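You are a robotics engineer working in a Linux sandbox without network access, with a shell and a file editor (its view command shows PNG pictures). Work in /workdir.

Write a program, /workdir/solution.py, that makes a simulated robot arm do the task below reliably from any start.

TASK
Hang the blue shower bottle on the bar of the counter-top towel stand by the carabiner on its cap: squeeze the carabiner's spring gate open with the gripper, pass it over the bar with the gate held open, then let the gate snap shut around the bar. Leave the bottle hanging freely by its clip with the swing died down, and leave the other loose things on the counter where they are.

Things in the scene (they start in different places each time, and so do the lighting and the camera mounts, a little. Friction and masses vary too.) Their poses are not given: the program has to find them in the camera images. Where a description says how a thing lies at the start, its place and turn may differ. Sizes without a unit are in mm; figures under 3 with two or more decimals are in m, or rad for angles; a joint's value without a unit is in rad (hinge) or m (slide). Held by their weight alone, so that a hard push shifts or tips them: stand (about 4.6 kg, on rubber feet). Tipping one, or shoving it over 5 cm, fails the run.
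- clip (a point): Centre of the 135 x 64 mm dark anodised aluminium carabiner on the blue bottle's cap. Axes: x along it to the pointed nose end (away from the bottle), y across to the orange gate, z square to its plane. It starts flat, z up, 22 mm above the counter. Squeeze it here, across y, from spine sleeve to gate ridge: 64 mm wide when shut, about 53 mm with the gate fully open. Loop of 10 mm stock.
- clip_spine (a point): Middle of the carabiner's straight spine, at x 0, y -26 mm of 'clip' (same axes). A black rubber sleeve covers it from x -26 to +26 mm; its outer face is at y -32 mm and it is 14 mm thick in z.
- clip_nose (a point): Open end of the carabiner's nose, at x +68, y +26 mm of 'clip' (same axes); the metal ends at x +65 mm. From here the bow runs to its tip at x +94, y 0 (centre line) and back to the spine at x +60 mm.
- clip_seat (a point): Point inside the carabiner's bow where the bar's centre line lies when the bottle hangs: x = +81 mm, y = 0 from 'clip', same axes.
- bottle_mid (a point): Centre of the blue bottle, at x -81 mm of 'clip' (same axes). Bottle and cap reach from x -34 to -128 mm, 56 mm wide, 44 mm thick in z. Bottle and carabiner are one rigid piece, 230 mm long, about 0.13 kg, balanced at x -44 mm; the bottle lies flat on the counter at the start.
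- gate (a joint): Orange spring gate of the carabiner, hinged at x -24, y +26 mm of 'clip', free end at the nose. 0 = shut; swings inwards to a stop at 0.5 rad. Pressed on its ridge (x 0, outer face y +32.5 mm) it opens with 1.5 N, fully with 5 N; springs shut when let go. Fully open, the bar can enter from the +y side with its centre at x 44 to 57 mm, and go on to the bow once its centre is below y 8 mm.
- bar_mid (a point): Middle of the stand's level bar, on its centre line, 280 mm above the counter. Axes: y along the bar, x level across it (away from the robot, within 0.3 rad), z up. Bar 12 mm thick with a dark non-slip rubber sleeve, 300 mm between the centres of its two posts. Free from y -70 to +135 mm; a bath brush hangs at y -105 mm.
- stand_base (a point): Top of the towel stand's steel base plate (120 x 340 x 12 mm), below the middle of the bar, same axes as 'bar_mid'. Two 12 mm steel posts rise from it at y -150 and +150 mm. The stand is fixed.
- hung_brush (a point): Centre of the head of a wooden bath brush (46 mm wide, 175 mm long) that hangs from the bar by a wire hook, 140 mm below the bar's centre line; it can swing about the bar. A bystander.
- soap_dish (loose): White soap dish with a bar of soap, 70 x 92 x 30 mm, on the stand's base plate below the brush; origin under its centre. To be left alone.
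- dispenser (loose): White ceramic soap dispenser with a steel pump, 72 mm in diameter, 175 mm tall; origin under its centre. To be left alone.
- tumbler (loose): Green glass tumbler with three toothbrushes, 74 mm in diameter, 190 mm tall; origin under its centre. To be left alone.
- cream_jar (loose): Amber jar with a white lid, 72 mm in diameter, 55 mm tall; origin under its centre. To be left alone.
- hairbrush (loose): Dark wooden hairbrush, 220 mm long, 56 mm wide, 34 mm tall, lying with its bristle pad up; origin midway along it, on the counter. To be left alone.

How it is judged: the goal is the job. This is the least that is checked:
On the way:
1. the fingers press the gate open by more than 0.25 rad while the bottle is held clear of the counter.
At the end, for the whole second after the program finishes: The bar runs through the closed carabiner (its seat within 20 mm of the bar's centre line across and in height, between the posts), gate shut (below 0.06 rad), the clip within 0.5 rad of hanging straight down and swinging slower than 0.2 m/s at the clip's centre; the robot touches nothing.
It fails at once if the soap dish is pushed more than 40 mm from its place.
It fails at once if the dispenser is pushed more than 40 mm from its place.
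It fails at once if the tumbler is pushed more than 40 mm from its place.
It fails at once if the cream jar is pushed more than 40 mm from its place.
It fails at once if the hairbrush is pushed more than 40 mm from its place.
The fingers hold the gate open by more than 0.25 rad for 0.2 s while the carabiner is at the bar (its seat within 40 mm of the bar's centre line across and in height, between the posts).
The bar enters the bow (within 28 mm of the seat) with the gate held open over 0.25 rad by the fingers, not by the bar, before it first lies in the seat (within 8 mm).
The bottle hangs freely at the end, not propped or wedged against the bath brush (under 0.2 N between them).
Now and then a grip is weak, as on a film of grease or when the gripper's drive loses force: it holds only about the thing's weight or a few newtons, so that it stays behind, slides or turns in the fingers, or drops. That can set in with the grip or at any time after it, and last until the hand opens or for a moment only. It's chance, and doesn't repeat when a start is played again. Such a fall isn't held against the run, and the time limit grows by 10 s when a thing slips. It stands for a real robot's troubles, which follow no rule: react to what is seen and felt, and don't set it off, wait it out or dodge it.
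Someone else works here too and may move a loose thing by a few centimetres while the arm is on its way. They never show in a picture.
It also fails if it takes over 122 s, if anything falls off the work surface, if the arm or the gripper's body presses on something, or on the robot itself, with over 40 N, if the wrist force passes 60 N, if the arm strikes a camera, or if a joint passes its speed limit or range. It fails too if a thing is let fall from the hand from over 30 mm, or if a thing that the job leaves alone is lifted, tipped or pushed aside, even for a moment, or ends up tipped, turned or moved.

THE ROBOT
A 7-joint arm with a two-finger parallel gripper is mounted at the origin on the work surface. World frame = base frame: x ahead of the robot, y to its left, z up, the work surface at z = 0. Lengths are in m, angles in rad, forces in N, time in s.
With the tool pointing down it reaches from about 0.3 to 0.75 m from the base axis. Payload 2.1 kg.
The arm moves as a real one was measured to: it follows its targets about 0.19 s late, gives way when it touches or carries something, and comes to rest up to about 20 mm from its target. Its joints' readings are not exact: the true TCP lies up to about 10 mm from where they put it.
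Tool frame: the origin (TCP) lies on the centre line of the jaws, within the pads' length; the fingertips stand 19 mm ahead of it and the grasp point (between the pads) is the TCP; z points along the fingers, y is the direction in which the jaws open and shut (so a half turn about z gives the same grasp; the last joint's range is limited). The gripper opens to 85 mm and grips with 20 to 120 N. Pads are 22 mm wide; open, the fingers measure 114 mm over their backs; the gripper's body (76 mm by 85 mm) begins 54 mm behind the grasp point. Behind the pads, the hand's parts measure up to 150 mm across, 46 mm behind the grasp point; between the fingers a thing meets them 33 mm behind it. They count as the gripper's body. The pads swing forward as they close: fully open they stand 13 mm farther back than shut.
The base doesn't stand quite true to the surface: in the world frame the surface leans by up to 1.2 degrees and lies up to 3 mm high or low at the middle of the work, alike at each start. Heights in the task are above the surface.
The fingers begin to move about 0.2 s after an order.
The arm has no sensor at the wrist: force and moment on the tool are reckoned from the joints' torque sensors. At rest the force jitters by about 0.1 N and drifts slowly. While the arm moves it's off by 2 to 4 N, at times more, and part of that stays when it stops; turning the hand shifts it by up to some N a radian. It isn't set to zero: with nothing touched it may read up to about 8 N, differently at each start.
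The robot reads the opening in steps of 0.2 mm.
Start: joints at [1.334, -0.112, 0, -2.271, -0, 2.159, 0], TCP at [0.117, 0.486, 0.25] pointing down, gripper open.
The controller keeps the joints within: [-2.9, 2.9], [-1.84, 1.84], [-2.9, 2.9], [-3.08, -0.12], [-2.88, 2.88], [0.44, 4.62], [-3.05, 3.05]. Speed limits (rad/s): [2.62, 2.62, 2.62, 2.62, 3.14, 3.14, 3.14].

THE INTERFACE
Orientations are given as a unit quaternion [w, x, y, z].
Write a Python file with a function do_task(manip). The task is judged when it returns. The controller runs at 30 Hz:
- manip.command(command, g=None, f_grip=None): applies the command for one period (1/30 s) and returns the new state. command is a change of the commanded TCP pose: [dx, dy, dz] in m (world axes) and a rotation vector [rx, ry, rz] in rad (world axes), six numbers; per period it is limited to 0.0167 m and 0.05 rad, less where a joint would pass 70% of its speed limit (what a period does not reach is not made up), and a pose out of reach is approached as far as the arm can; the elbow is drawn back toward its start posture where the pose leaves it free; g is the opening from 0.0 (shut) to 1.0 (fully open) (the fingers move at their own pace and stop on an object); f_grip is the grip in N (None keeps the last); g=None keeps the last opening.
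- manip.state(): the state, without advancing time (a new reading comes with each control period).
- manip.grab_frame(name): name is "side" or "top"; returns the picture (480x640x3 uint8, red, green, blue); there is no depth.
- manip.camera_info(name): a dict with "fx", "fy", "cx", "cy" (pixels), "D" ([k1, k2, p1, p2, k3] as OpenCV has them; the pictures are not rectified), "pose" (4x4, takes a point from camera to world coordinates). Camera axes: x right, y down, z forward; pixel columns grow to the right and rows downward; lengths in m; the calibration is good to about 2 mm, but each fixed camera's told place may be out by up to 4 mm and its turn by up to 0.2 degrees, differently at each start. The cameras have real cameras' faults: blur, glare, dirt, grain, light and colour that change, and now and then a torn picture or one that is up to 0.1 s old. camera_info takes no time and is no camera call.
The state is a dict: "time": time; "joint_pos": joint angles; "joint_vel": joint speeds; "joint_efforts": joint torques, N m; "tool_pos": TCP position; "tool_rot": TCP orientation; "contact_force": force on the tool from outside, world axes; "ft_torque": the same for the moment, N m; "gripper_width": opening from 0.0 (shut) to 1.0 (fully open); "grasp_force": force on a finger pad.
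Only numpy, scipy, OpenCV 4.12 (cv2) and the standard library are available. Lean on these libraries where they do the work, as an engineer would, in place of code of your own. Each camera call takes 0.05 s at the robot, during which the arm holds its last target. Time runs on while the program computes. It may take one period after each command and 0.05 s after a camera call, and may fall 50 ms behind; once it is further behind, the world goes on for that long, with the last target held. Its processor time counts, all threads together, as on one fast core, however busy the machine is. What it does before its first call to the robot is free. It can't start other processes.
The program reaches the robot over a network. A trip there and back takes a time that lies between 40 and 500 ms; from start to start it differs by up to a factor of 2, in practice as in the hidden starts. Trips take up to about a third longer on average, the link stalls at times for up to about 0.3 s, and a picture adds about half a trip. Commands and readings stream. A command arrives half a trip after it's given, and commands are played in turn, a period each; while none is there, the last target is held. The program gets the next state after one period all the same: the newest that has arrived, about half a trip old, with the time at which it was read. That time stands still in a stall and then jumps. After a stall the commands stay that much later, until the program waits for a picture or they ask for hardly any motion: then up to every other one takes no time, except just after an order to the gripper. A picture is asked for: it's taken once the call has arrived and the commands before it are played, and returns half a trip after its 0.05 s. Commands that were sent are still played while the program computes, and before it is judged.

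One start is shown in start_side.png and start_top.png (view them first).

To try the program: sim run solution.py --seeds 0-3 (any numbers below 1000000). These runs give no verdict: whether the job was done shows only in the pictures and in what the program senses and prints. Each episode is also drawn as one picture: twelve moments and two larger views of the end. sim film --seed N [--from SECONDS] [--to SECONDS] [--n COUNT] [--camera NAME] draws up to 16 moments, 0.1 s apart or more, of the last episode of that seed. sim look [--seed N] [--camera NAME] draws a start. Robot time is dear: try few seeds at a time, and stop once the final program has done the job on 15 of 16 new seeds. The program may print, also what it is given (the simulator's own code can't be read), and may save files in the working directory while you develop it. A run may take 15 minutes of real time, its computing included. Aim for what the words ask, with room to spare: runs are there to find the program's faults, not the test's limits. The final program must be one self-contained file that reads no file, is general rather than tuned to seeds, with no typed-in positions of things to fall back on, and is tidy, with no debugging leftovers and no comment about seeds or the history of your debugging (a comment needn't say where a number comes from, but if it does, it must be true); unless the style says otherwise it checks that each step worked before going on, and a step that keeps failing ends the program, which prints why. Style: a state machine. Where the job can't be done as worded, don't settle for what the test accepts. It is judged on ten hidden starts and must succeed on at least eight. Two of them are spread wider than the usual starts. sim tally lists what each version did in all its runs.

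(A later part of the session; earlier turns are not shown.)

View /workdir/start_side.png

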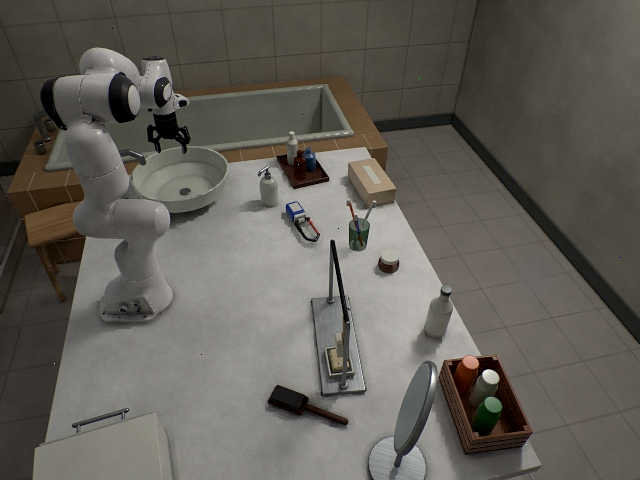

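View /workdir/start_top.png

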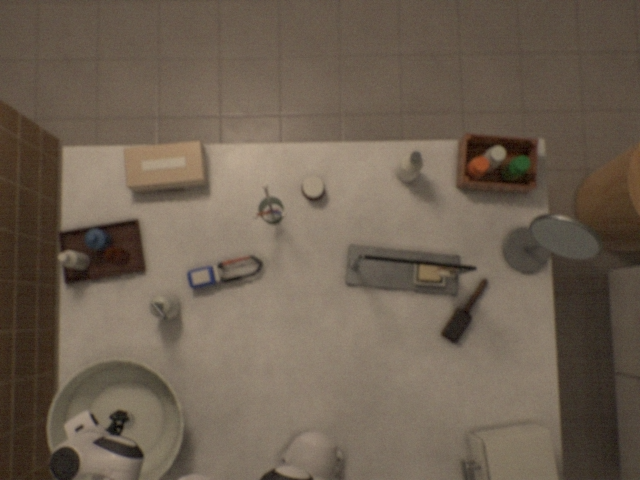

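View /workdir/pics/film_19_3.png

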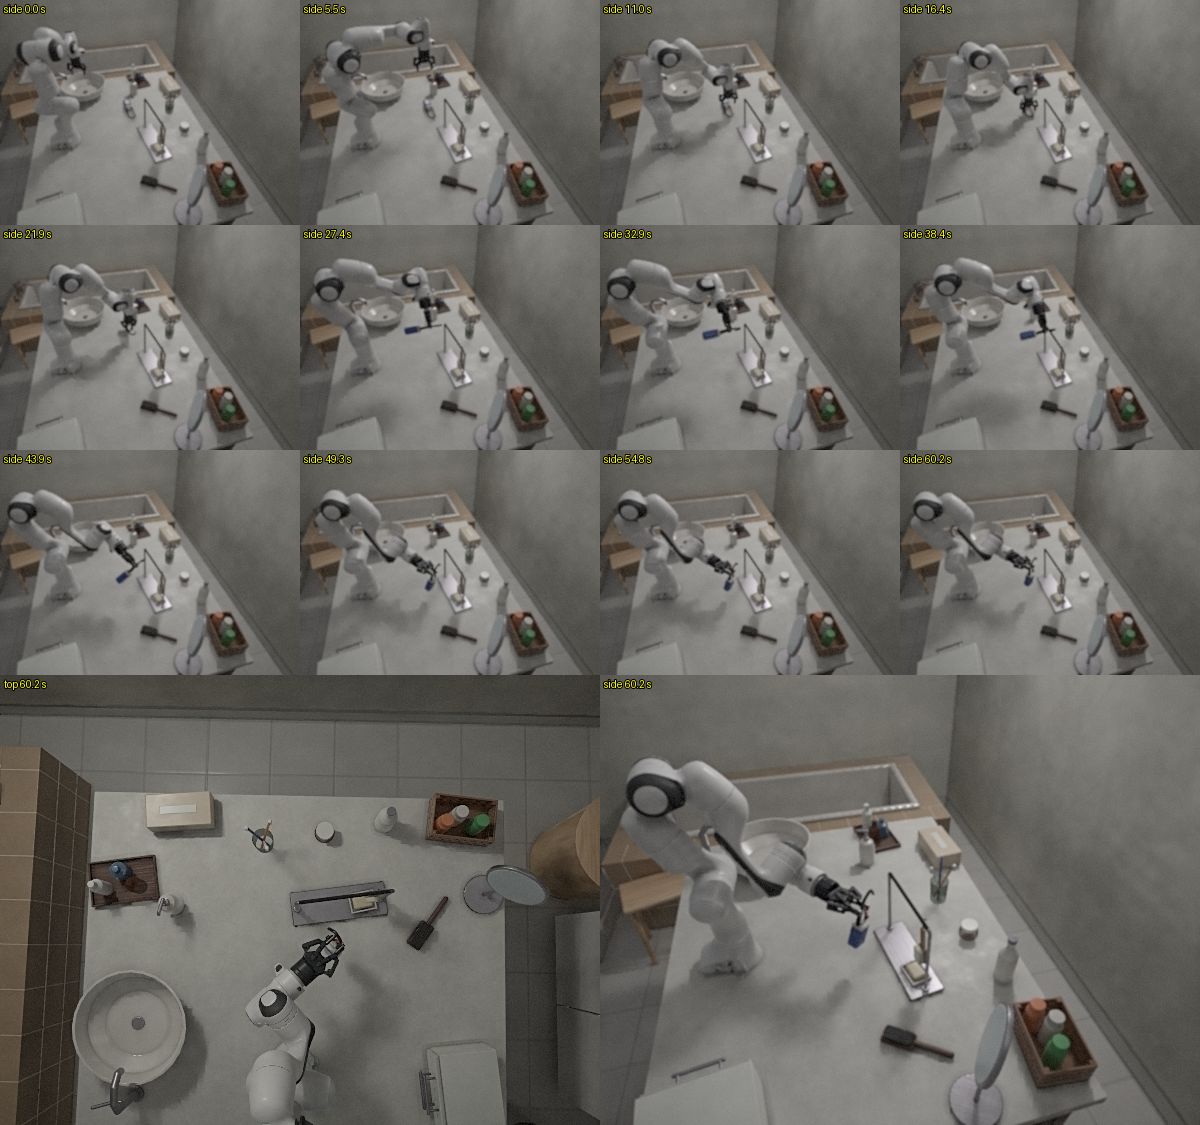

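```bash
cd /workdir; mv logs/1799217738926891030.pkl logs/e1.pkl; cat > plot.py <<'E'
import numpy as np,cv2
def plot(panels,name,W=1600,H=150):
    im=np.full((H*len(panels),W,3),255,np.uint8); cols=[(0,0,220),(0,150,0),(220,0,0),(0,0,0),(200,0,200),(0,160,200),(150,150,0)]
    for k,(title,t,Y) in enumerate(panels):
        Y=np.asarray(Y,float).reshape(len(t),-1); lo,hi=Y.min(),Y.max()+1e-9; t=np.asarray(t)
        X=(t-t.min())/(np.ptp(t))*(W-20)+10
        for s in range(int(t.min())+1,int(t.max())+1):
            x=int((s-t.min())/np.ptp(t)*(W-20)+10); cv2.line(im,(x,k*H),(x,k*H+H),(200,200,200) if s%5==0 else (240,240,240))
            if s%5==0: cv2.putText(im,str(s),(x,k*H+H-3),0,.35,(0,0,0))
        f=lambda y:k*H+H-8-(y-lo)/(hi-lo)*(H-16)
        if lo<0<hi: cv2.line(im,(0,int(f(0))),(W,int(f(0))),(160,160,160))
        for j in range(Y.shape[1]): cv2.polylines(im,[np.int32(np.c_[X,f(Y[:,j])])],False,cols[j],1,cv2.LINE_AA)
        cv2.putText(im,f"{title} [{lo:.3f},{hi:.3f}]",(10,k*H+14),0,.5,(0,0,0)); cv2.line(im,(0,k*H),(W,k*H),(0,0,0))
    cv2.imwrite(name,im)
E
cat > a1.py <<'E'
from kin import *; from plot import plot; import pickle
np.set_printoptions(precision=3,suppress=True,linewidth=200)
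L=pickle.load(open("logs/e1.pkl","rb"))
t=np.array([s["time"] for c,g,s in L["log"]]); Q=np.array([s["joint_pos"] for c,g,s in L["log"]])
T=link_frames(HOME)[0,7]; cmd=[]
for c,g,s in L["log"]:
    T=pose(turn(c[3:])@T[:3,:3],T[:3,3]+c[:3]); cmd.append(T)
cmd=np.array(cmd)
def sim(w,k):
    q=HOME.copy(); out=[]
    for T in cmd:
        for it in range(2):
            F=link_frames(q); J=jacobian(F)[0]; P=np.linalg.pinv(J)
            pull=k*w*(HOME-q)*(it==0)
            q=q+P@(pose_error(T,F[0,7])-J@pull)+pull
        out.append(q)
    return np.array(out)
def r(p):
    w=np.array([p[0],p[1],1,p[2],p[3],p[4],p[5]]); return (sim(w,p[6])[:-10]-Q[10:])[::10].ravel()
f=least_squares(r,[0,.3,.3,.3,.3,0,.02],diff_step=None,max_nfev=12,x_scale=[1,1,1,1,1,1,.02]); p=f.x; print(p,f.cost,np.std(f.fun))
qc=sim(np.array([p[0],p[1],1,p[2],p[3],p[4],p[5]]),p[6])
d=12
plot([("q",t[d:],Q[d:])]+[(f"q{i+1}",t[d:],(Q[d:,i]-qc[:-d,i])) for i in range(7)]+[("F",t,[s["contact_force"] for c,g,s in L["log"]]),("w",t,[s["gripper_width"]*85 for c,g,s in L["log"]])],"pics/z.png")
ims=[]
for n,f,s,k in L["frames"][2:]:
    c=Camera(n,L["info"][n]); u,v=c.project(s["tool_pos"]).astype(int)
    im=cv2.resize((View(c,f).rgb[v-55:v+45,u-50:u+50,::-1]*180).clip(0,255).astype(np.uint8),None,fx=4,fy=4,interpolation=cv2.INTER_CUBIC)
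    cv2.circle(im,tuple(((c.project(s["tool_pos"])-(u-50,v-55)+.5)*4).astype(int)),2,(0,255,0),-1); ims.append(im)
cv2.imwrite("pics/z2.png",np.vstack([np.hstack(ims[i:i+4]) for i in range(0,16,4)]))
E
python3 a1.py
```

View /workdir/pics/z.png

View /workdir/pics/z2.png

```text
[-0.018  0.817  3.915  0.721  0.721 -0.033  0.019] 2.137987377314171 0.06726370259078063
```

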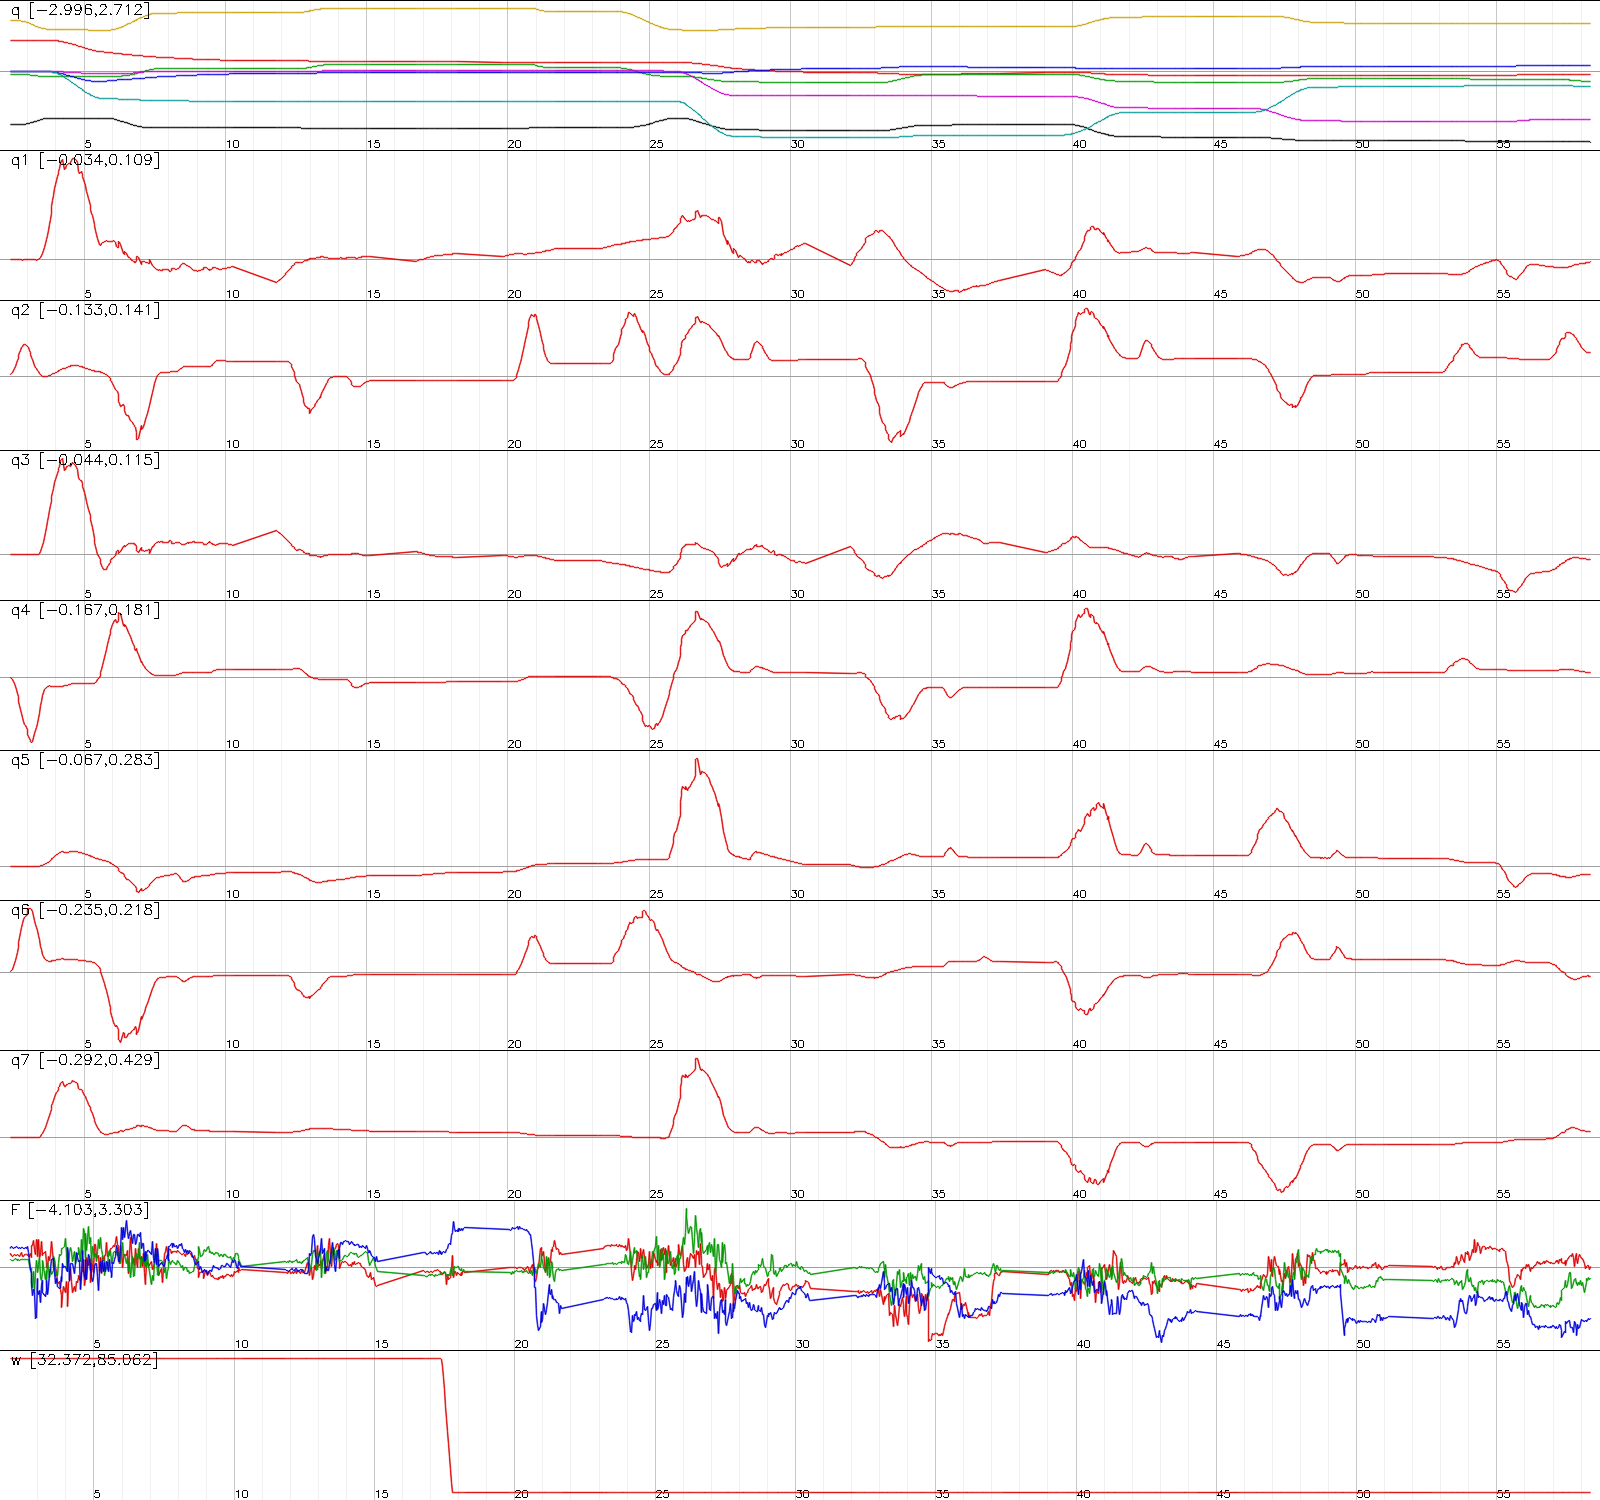

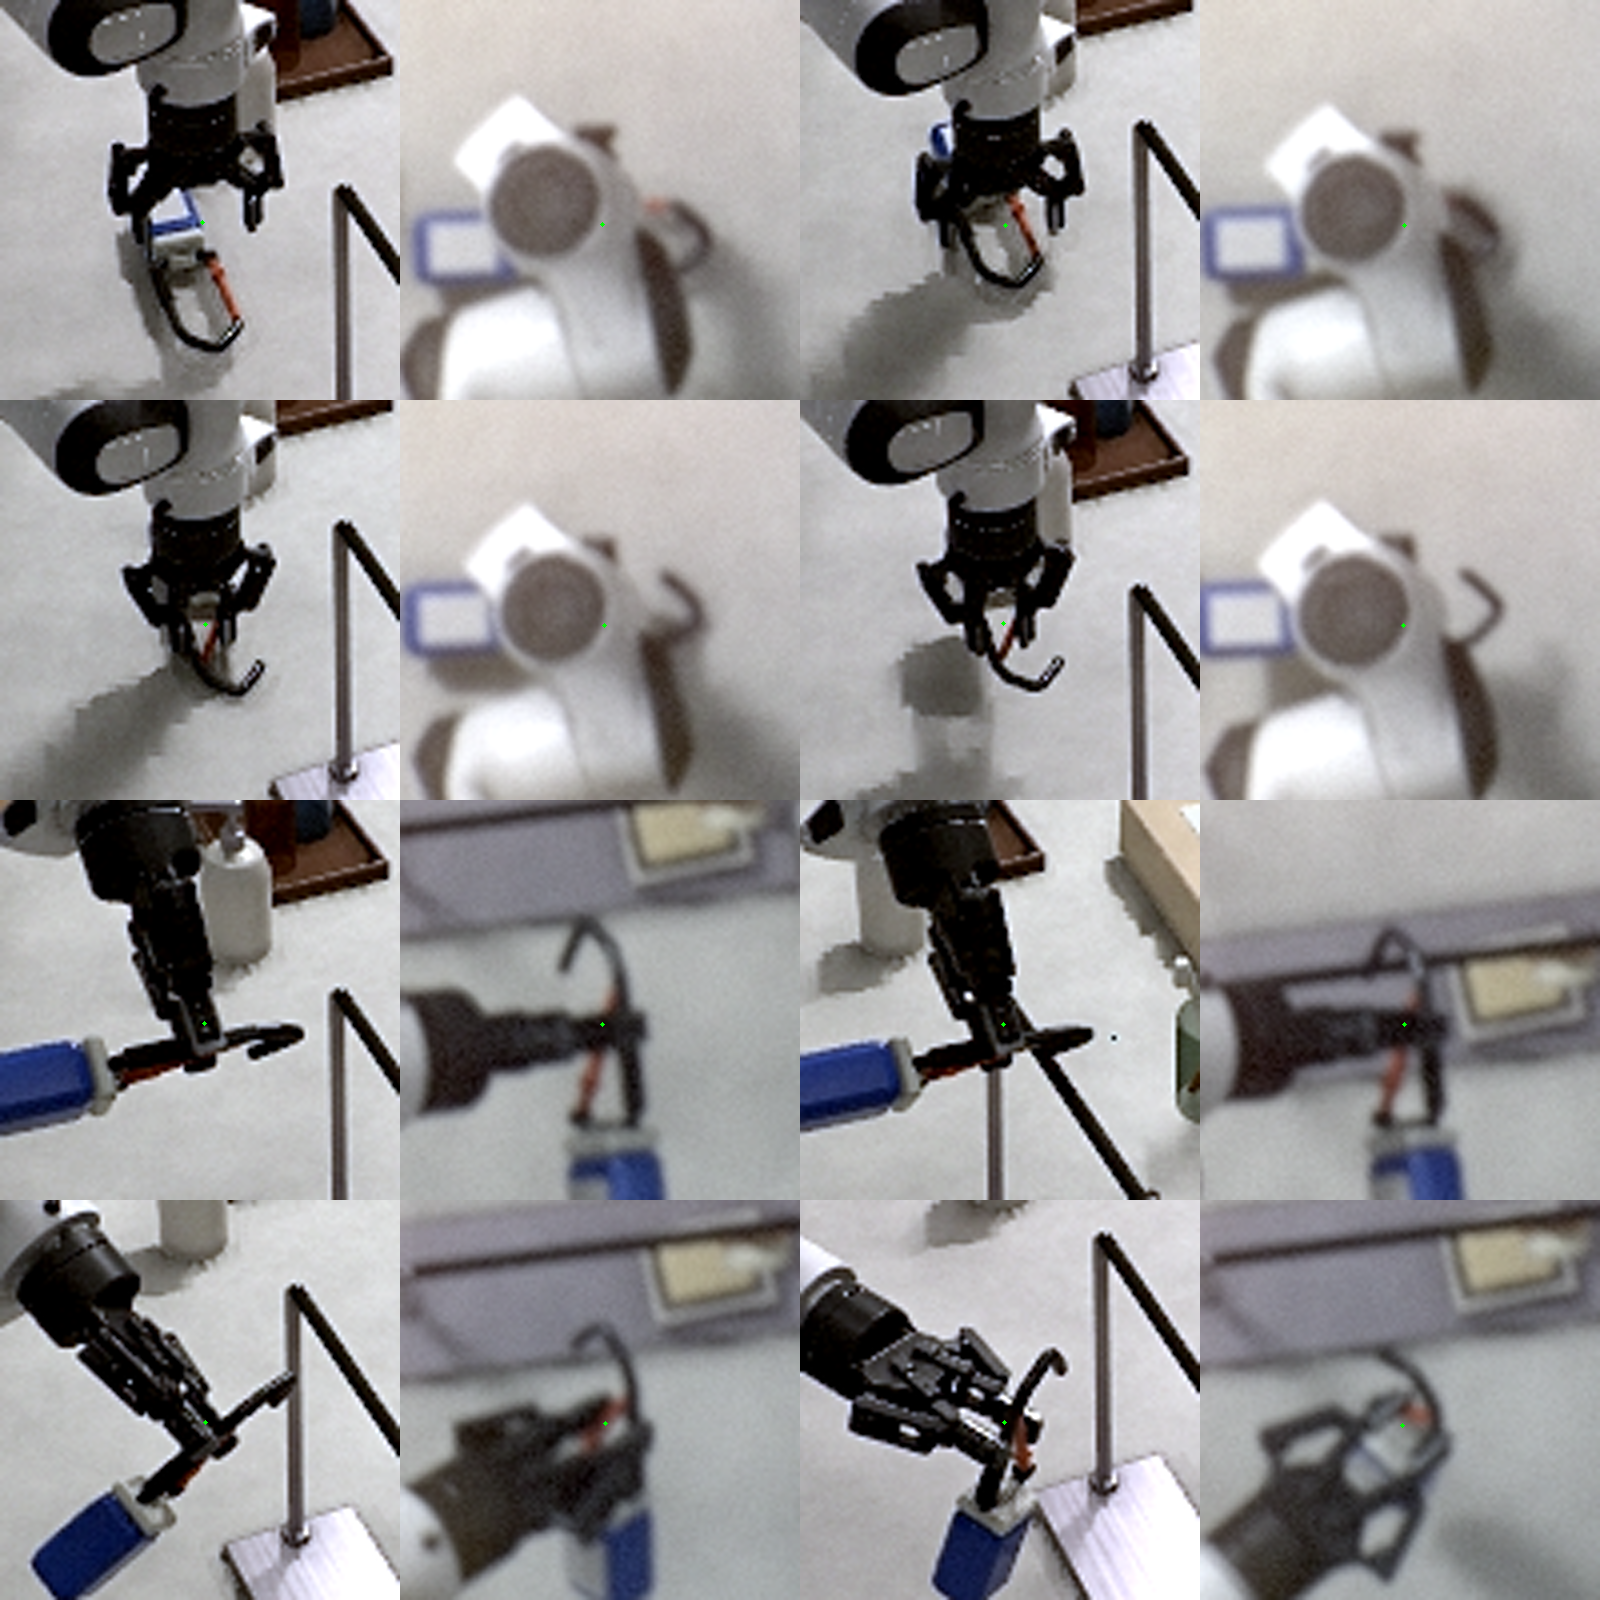

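```bash
cd /workdir; cat > a2.py <<'E'
from kin import *; from plot import plot; import pickle
np.set_printoptions(precision=3,suppress=True,linewidth=200)
L=pickle.load(open("logs/e1.pkl","rb"))
t=np.array([s["time"] for c,g,s in L["log"]]); Q=np.array([s["joint_pos"] for c,g,s in L["log"]]); V=np.array([s["joint_vel"] for c,g,s in L["log"]])
T=link_frames(HOME)[0,7]; cmd=[]
for c,g,s in L["log"]:
    T=pose(turn(c[3:])@T[:3,:3],T[:3,3]+c[:3]); cmd.append(T)
cmd=np.array(cmd)
def sim(w,k):
    q=HOME.copy(); out=[]
    for T in cmd:
        for it in range(2):
            F=link_frames(q); J=jacobian(F)[0]; P=np.linalg.pinv(J)
            pull=k*w*(HOME-q)*(it==0)
            q=q+P@(pose_error(T,F[0,7])-J@pull)+pull
        out.append(q)
    return np.array(out)
w=np.array([0,1,1,1,1,1,0.])
for k in (.015,.0167,.02,.025):
    qc=sim(w,k); print(k,[ (d,np.std(qc[:-d]-Q[d:],0)[[0,2,6]].round(4)) for d in (17,19,21)])
qc=sim(w,.0167)
d=14
np.savez("logs/e1sim.npz",qc=qc,Q=Q,V=V,t=t)
E_=qc[:-d]-Q[d:]; Vd=V[d:]
F=link_frames(Q[d:]); J=jacobian(F)
# regress per joint: e_i on own velocity and sign; then with Cartesian stiffness terms
for i in range(7):
    mv=(np.abs(Vd[:,i])>.02)
    Ex=np.einsum("nij,nj->ni",J,E_); Vx=np.einsum("nij,nj->ni",J,Vd)
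    A=np.c_[Vd[:,i],np.sign(Vd[:,i]),np.ones(len(Vd))]
    x=np.linalg.lstsq(A[mv],E_[mv,i],rcond=None)[0]
    print(i+1,mv.sum(),x.round(4),np.std(A[mv]@x-E_[mv,i]).round(4))
e=qc[:-19]-Q[19:]
plot([(f"e{i+1},v*.1",t[19:],np.c_[e[:,i].clip(-.04,.04),(V[19:,i]*.2).clip(-.04,.04)]) for i in range(7)],"pics/z.png",H=190)
E
python3 a2.py
```

View /workdir/pics/z.png

```text
0.015 [(17, array([0.031, 0.029, 0.059])), (19, array([0.031, 0.029, 0.044])), (21, array([0.032, 0.03 , 0.032]))]
0.0167 [(17, array([0.03 , 0.027, 0.059])), (19, array([0.03 , 0.026, 0.043])), (21, array([0.03 , 0.027, 0.031]))]
0.02 [(17, array([0.033, 0.027, 0.058])), (19, array([0.033, 0.026, 0.043])), (21, array([0.032, 0.026, 0.03 ]))]
0.025 [(17, array([0.044, 0.035, 0.059])), (19, array([0.043, 0.034, 0.043])), (21, array([0.042, 0.032, 0.03 ]))]
1 497 [ 0.172 -0.002  0.004] 0.0369
2 476 [ 0.242  0.021 -0.014] 0.0204
3 479 [ 0.254 -0.012 -0.009] 0.0333
4 443 [0.281 0.012 0.001] 0.0185
5 328 [0.239 0.021 0.   ] 0.0126
6 500 [ 0.255  0.021 -0.007] 0.0179
7 410 [ 0.244  0.027 -0.003] 0.0258
```

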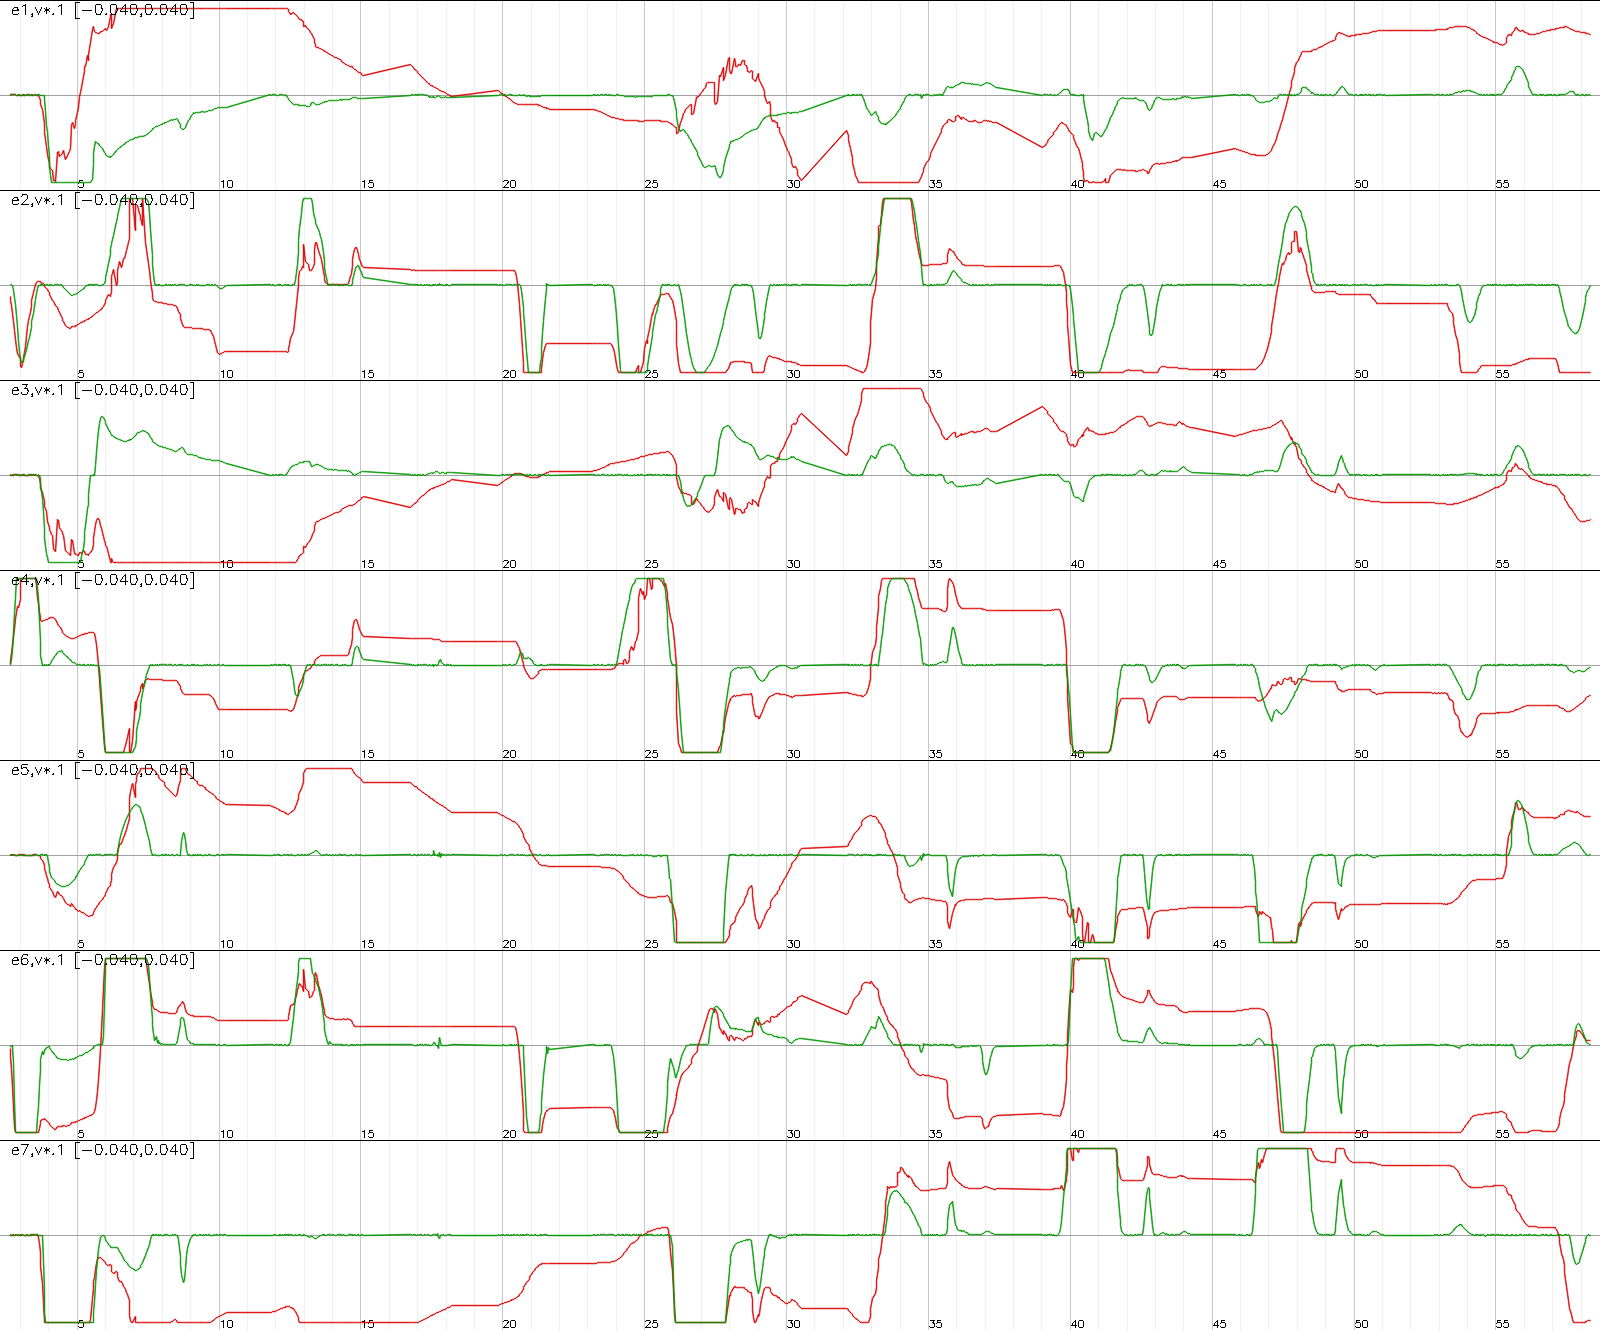

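```bash
cd /workdir; python3 - <<'E'
import pickle,numpy as np,cv2
from vis import *
P={0:(120,170),1:(105,172),2:(120,160),3:(135,147),4:(120,158),5:(98,175),6:(112,157),7:(124,178),8:(142,132),9:(115,162),10:(122,150),11:(142,220),12:(77,208),13:(130,170),14:(128,160),15:(158,170),16:(127,173),17:(135,152)}
out=[]
for i,(u,v) in P.items():
    D=pickle.load(open(f"data/{i}.pkl","rb"))
    V=[View(Camera(c,D[c+"_info"]),D[c][0]) for c in("side","top")]
    c=V[1].camera; d=c.pose[:3,:3]@np.linalg.solve(c.K,[u+40,v+120,1]); p=c.pose[:3,3]+d*(0.08-c.pose[2,3])/d[2]
    print(i,p.round(3))
    for w in V:
        a,b=w.camera.project(p).astype(int)
        out.append(cv2.resize((w.rgb[b-35:b+35,a-35:a+35,::-1]*180).clip(0,255).astype(np.uint8),None,fx=4,fy=4,interpolation=cv2.INTER_CUBIC))
cv2.imwrite("pics/z.png",np.vstack([np.hstack(out[i:i+6]) for i in range(0,36,6)]))
E
```

View /workdir/pics/z.png

```text
0 [0.5   0.458 0.08 ]
1 [0.491 0.479 0.08 ]
2 [0.517 0.44  0.08 ]
3 [0.529 0.426 0.08 ]
4 [0.524 0.463 0.08 ]
5 [0.475 0.506 0.08 ]
6 [0.528 0.459 0.08 ]
7 [0.454 0.447 0.08 ]
8 [0.59 0.37 0.08]
9 [0.535 0.465 0.08 ]
10 [0.514 0.434 0.08 ]
11 [0.345 0.401 0.08 ]
12 [0.379 0.561 0.08 ]
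13 [0.492 0.426 0.08 ]
14 [0.487 0.417 0.08 ]
15 [0.471 0.356 0.08 ]
16 [0.503 0.443 0.08 ]
17 [0.521 0.425 0.08 ]
```

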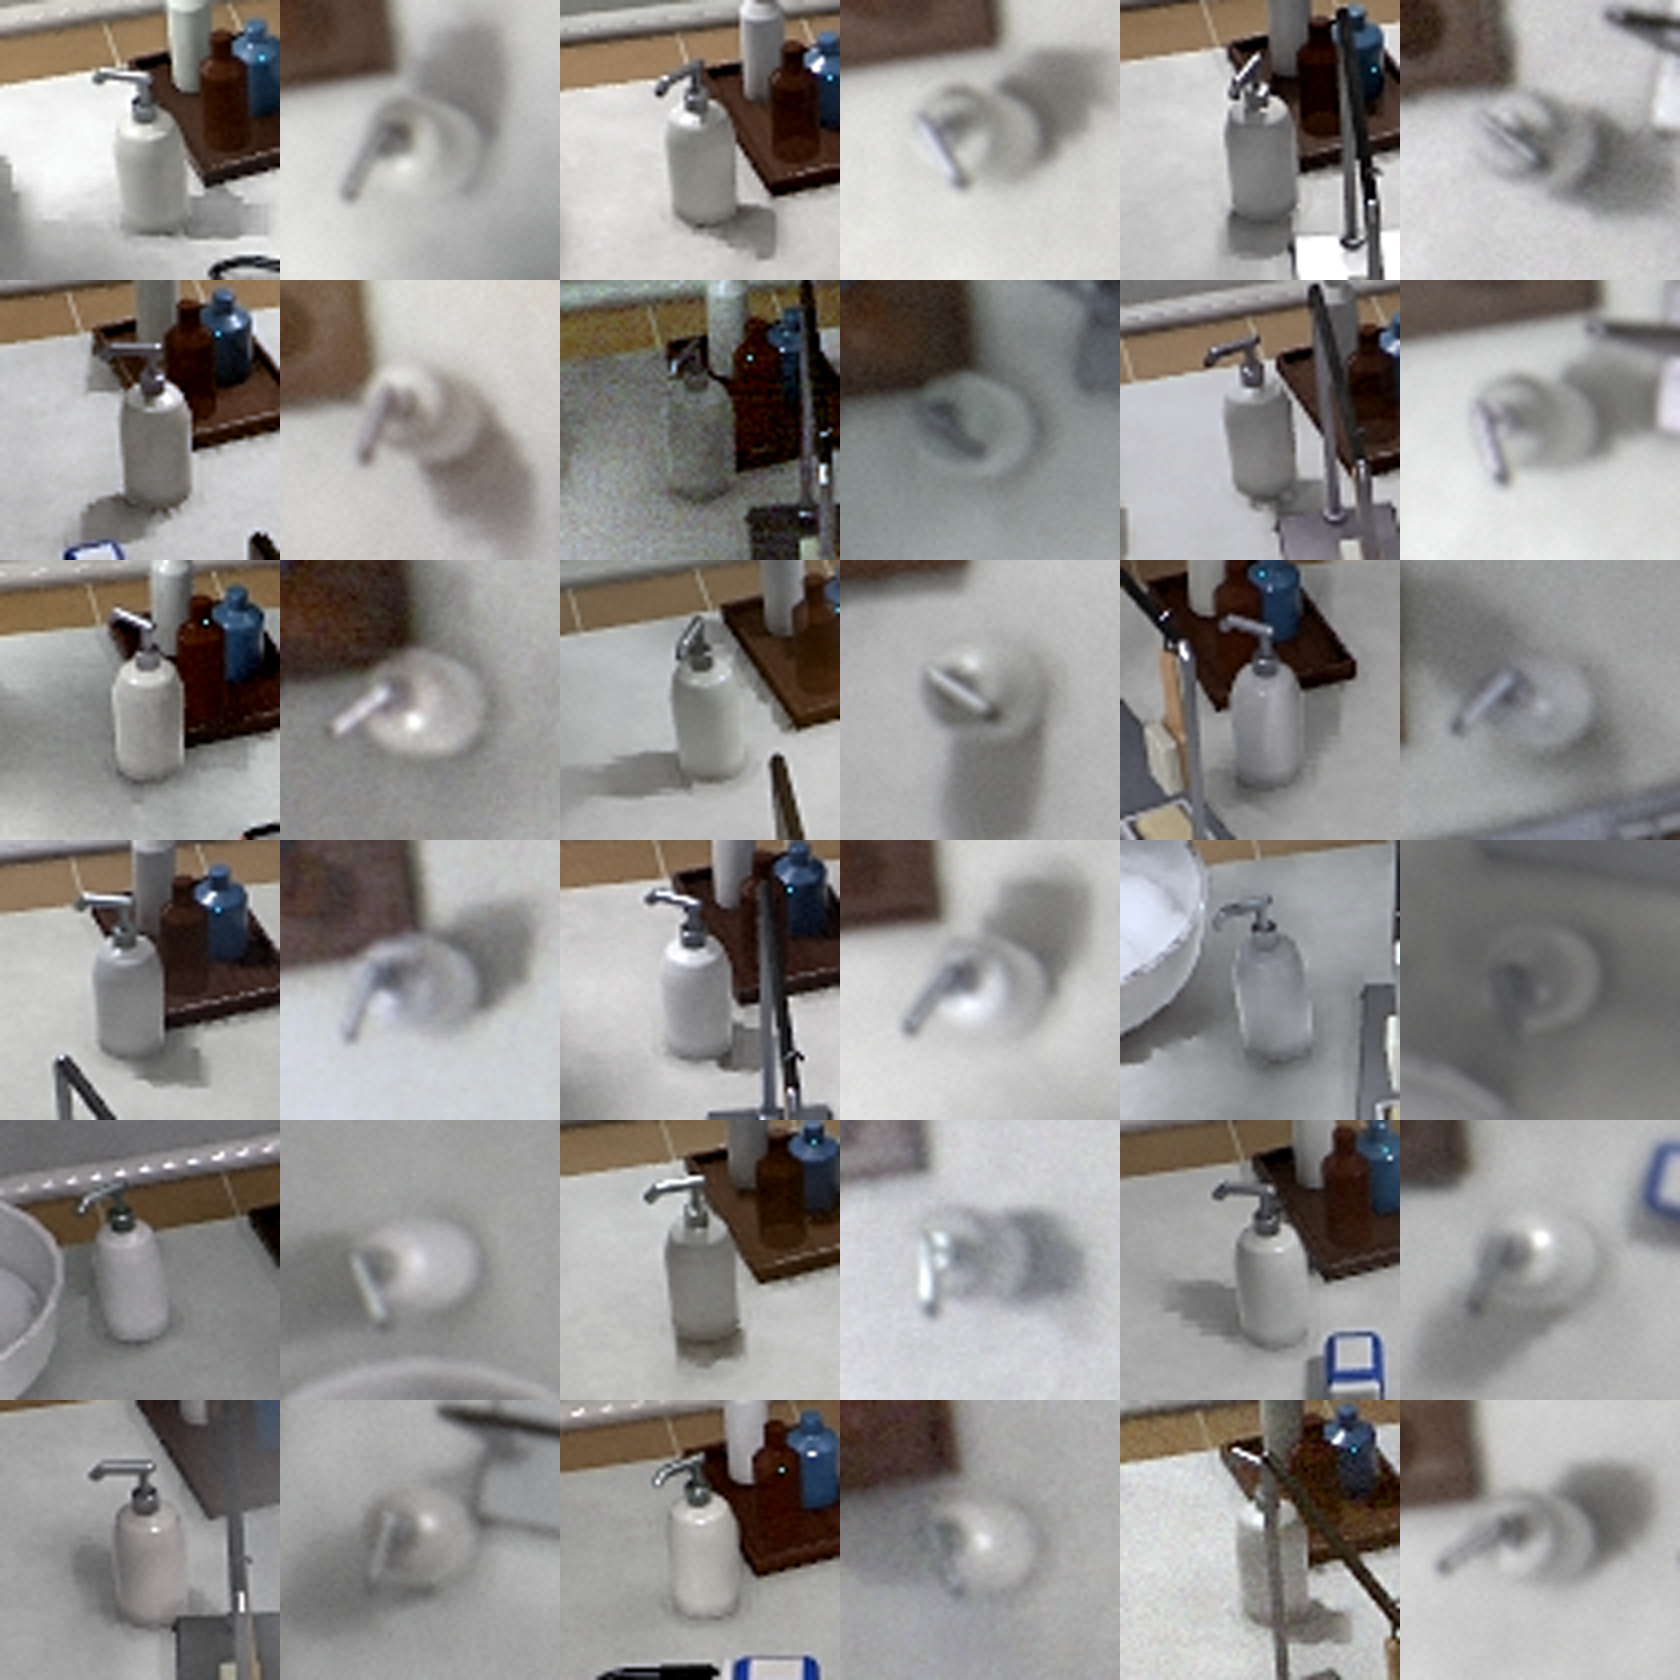

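```bash
cd /workdir; cat > t_disp.py <<'E'
import pickle,numpy as np,cv2,time
from vis import *
def edge_directions(image):
    gx, gy = (cv2.Sobel(cv2.GaussianBlur(image, (0, 0), .8), -1, *d) / 8 for d in ((1, 0), (0, 1)))
    strength = gx ** 2 + gy ** 2 + .006 ** 2
    return cv2.merge([(gx ** 2 - gy ** 2) / strength, 2 * gx * gy / strength])
def find_upright(views,counter):
    side,top=views
    xs, ys = np.arange(.2, .85, .004), np.arange(-.6, .7, .004)
    def at(view,image,x,y,z): return view.flat(image,counter@pose(pos=(x,y,z)),xs,ys)
    mid=np.array([xs.mean(),.3,0])
    def along(view,field,points):
        total=0
        for a,b in zip(points,points[1:]):
            du,dv=np.diff(view.camera.project(mid+np.array([a,b])),axis=0)[0]
            n=2*np.arctan2(du,-dv); f=at(view,field,*(a+b)/2)
            total=total+f[...,0]*np.cos(n)+f[...,1]*np.sin(n)
        return total/(len(points)-1)
    arc=lambda a,b,z,n,r=.035:np.c_[r*np.cos(np.linspace(a,b,n)),r*np.sin(np.linspace(a,b,n)),np.full(n,z)]
    fs,ft=edge_directions(side.log),edge_directions(top.log)
    cues=[along(side,fs,np.linspace((x,0,.015),(x,0,.1),7)) for x in(-.035,.035)]
    cues+=[along(side,fs,arc(-2.9,-.25,.004,7,.033)),along(top,ft,arc(0,2*np.pi,.03,17))]
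    pump=(at(top,cv2.GaussianBlur(top.log,(0,0),5)-top.log,0,0,.145)/.06).clip(-1,1)
    neck=((at(side,side.log,0,-.03,.10)-at(side,cv2.GaussianBlur(side.log,(0,0),1),0,0,.14))/.2).clip(-1,1)
    colour=sum(at(v,cv2.GaussianBlur(np.abs(v.blue)+np.abs(v.orange),(0,0),3),0,0,.07) for v in views)
    s=cv2.GaussianBlur(sum(cues)+cues[3]+.5*pump+.5*neck-3*colour,(0,0),.8)
    pk=np.argwhere(s==cv2.dilate(s,np.ones((21,21)))); pk=sorted(pk,key=lambda p:-s[tuple(p)])[:4]
    return [(round(xs[i],3),round(ys[j],3),round(float(s[j,i]),2)) for j,i in pk],[round(float(c[tuple(pk[0])]),2) for c in cues+[pump,neck,colour]]
C=pose(turn([-.010,.016,0]),(0,0,.008))
np.set_printoptions(legacy="1.25")
for i in range(18):
    D=pickle.load(open(f"data/{i}.pkl","rb"))
    V=[View(Camera(c,D[c+"_info"]),D[c][0]) for c in("side","top")]
    t=time.process_time();print(i,*find_upright(V,C),round(time.process_time()-t,2))
E
python3 t_disp.py
```

```text
0 [(0.5, 0.448, 2.47), (0.412, -0.46, 2.23), (0.676, 0.232, 2.08), (0.56, 0.312, 2.04)] [0.87, 0.55, 0.37, 0.19, 1.0, 1.0, 0.06] 0.03
1 [(0.488, 0.488, 3.46), (0.476, -0.224, 2.59), (0.532, -0.004, 2.29), (0.848, -0.32, 2.21)] [0.96, 0.73, 0.69, 0.42, 1.0, 0.91, 0.08] 0.03
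2 [(0.512, 0.428, 3.84), (0.564, 0.344, 2.46), (0.548, 0.232, 2.45), (0.792, -0.08, 2.17)] [0.88, 0.74, 0.74, 0.38, 1.0, 1.0, 0.04] 0.03
3 [(0.536, 0.42, 3.17), (0.784, -0.136, 2.67), (0.444, 0.1, 2.47), (0.516, 0.052, 2.22)] [0.99, 0.79, 0.69, 0.33, 1.0, 0.88, 0.17] 0.03
4 [(0.52, 0.472, 3.55), (0.748, -0.08, 2.22), (0.844, -0.316, 2.19), (0.592, -0.32, 2.08)] [0.59, 0.96, 0.9, 0.44, 0.94, 1.0, 0.13] 0.03
5 [(0.472, 0.5, 3.23), (0.424, -0.176, 2.96), (0.848, -0.32, 2.64), (0.768, 0.068, 2.2)] [0.98, 0.79, 0.37, 0.27, 1.0, 0.89, 0.03] 0.03
6 [(0.528, 0.46, 3.95), (0.824, -0.032, 2.19), (0.848, -0.324, 2.01), (0.488, 0.044, 1.92)] [0.91, 0.94, 0.86, 0.5, 1.0, 0.84, 0.08] 0.03
7 [(0.816, 0.12, 2.8), (0.46, 0.472, 2.46), (0.848, -0.308, 2.45), (0.432, -0.052, 2.21)] [0.75, 0.92, 0.9, 0.46, 1.0, 0.59, 0.29] 0.03
8 [(0.548, 0.348, 2.96), (0.38, 0.536, 2.96), (0.592, 0.38, 2.94), (0.8, -0.148, 2.31)] [0.81, 0.8, 0.52, 0.14, 0.76, 1.0, 0.04] 0.03
9 [(0.52, 0.464, 3.3), (0.46, 0.176, 2.24), (0.848, -0.316, 2.21), (0.796, 0.072, 2.11)] [0.98, 0.75, 0.56, 0.33, 0.81, 1.0, 0.05] 0.03
10 [(0.416, -0.4, 3.34), (0.504, 0.444, 2.89), (0.76, -0.116, 2.76), (0.848, -0.312, 2.45)] [0.59, 0.63, 0.6, 0.5, 1.0, 1.0, 0.07] 0.03
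11 [(0.348, 0.4, 3.1), (0.428, 0.208, 2.56), (0.568, 0.696, 2.39), (0.404, -0.284, 2.37)] [0.86, 0.61, 0.59, 0.4, 1.0, 0.9, 0.06] 0.03
12 [(0.376, 0.572, 3.72), (0.544, -0.328, 3.4), (0.848, -0.3, 2.79), (0.796, -0.14, 2.6)] [0.96, 0.05, 0.75, 0.69, 1.0, 1.0, 0.05] 0.03
13 [(0.488, 0.412, 3.65), (0.848, -0.316, 2.41), (0.684, 0.12, 2.17), (0.412, -0.396, 2.05)] [0.98, 0.58, 0.89, 0.32, 1.0, 0.93, 0.09] 0.03
14 [(0.488, 0.412, 3.24), (0.548, 0.32, 3.02), (0.512, 0.156, 3.0), (0.848, -0.316, 2.75)] [0.62, 0.61, 0.82, 0.3, 1.0, 1.0, 0.02] 0.03
15 [(0.48, 0.376, 2.95), (0.848, -0.312, 2.55), (0.812, -0.132, 2.44), (0.812, -0.252, 2.04)] [0.51, 0.72, 0.77, 0.32, 1.0, 1.0, 0.07] 0.03
16 [(0.508, 0.448, 3.63), (0.544, 0.276, 2.74), (0.848, -0.296, 2.64), (0.676, 0.068, 2.5)] [0.81, 0.46, 0.76, 0.64, 1.0, 1.0, 0.07] 0.03
17 [(0.528, 0.416, 2.91), (0.756, -0.08, 2.18), (0.432, -0.2, 1.95), (0.796, 0.128, 1.71)] [0.95, 0.31, 0.51, 0.52, 0.98, 1.0, 0.08] 0.03
```

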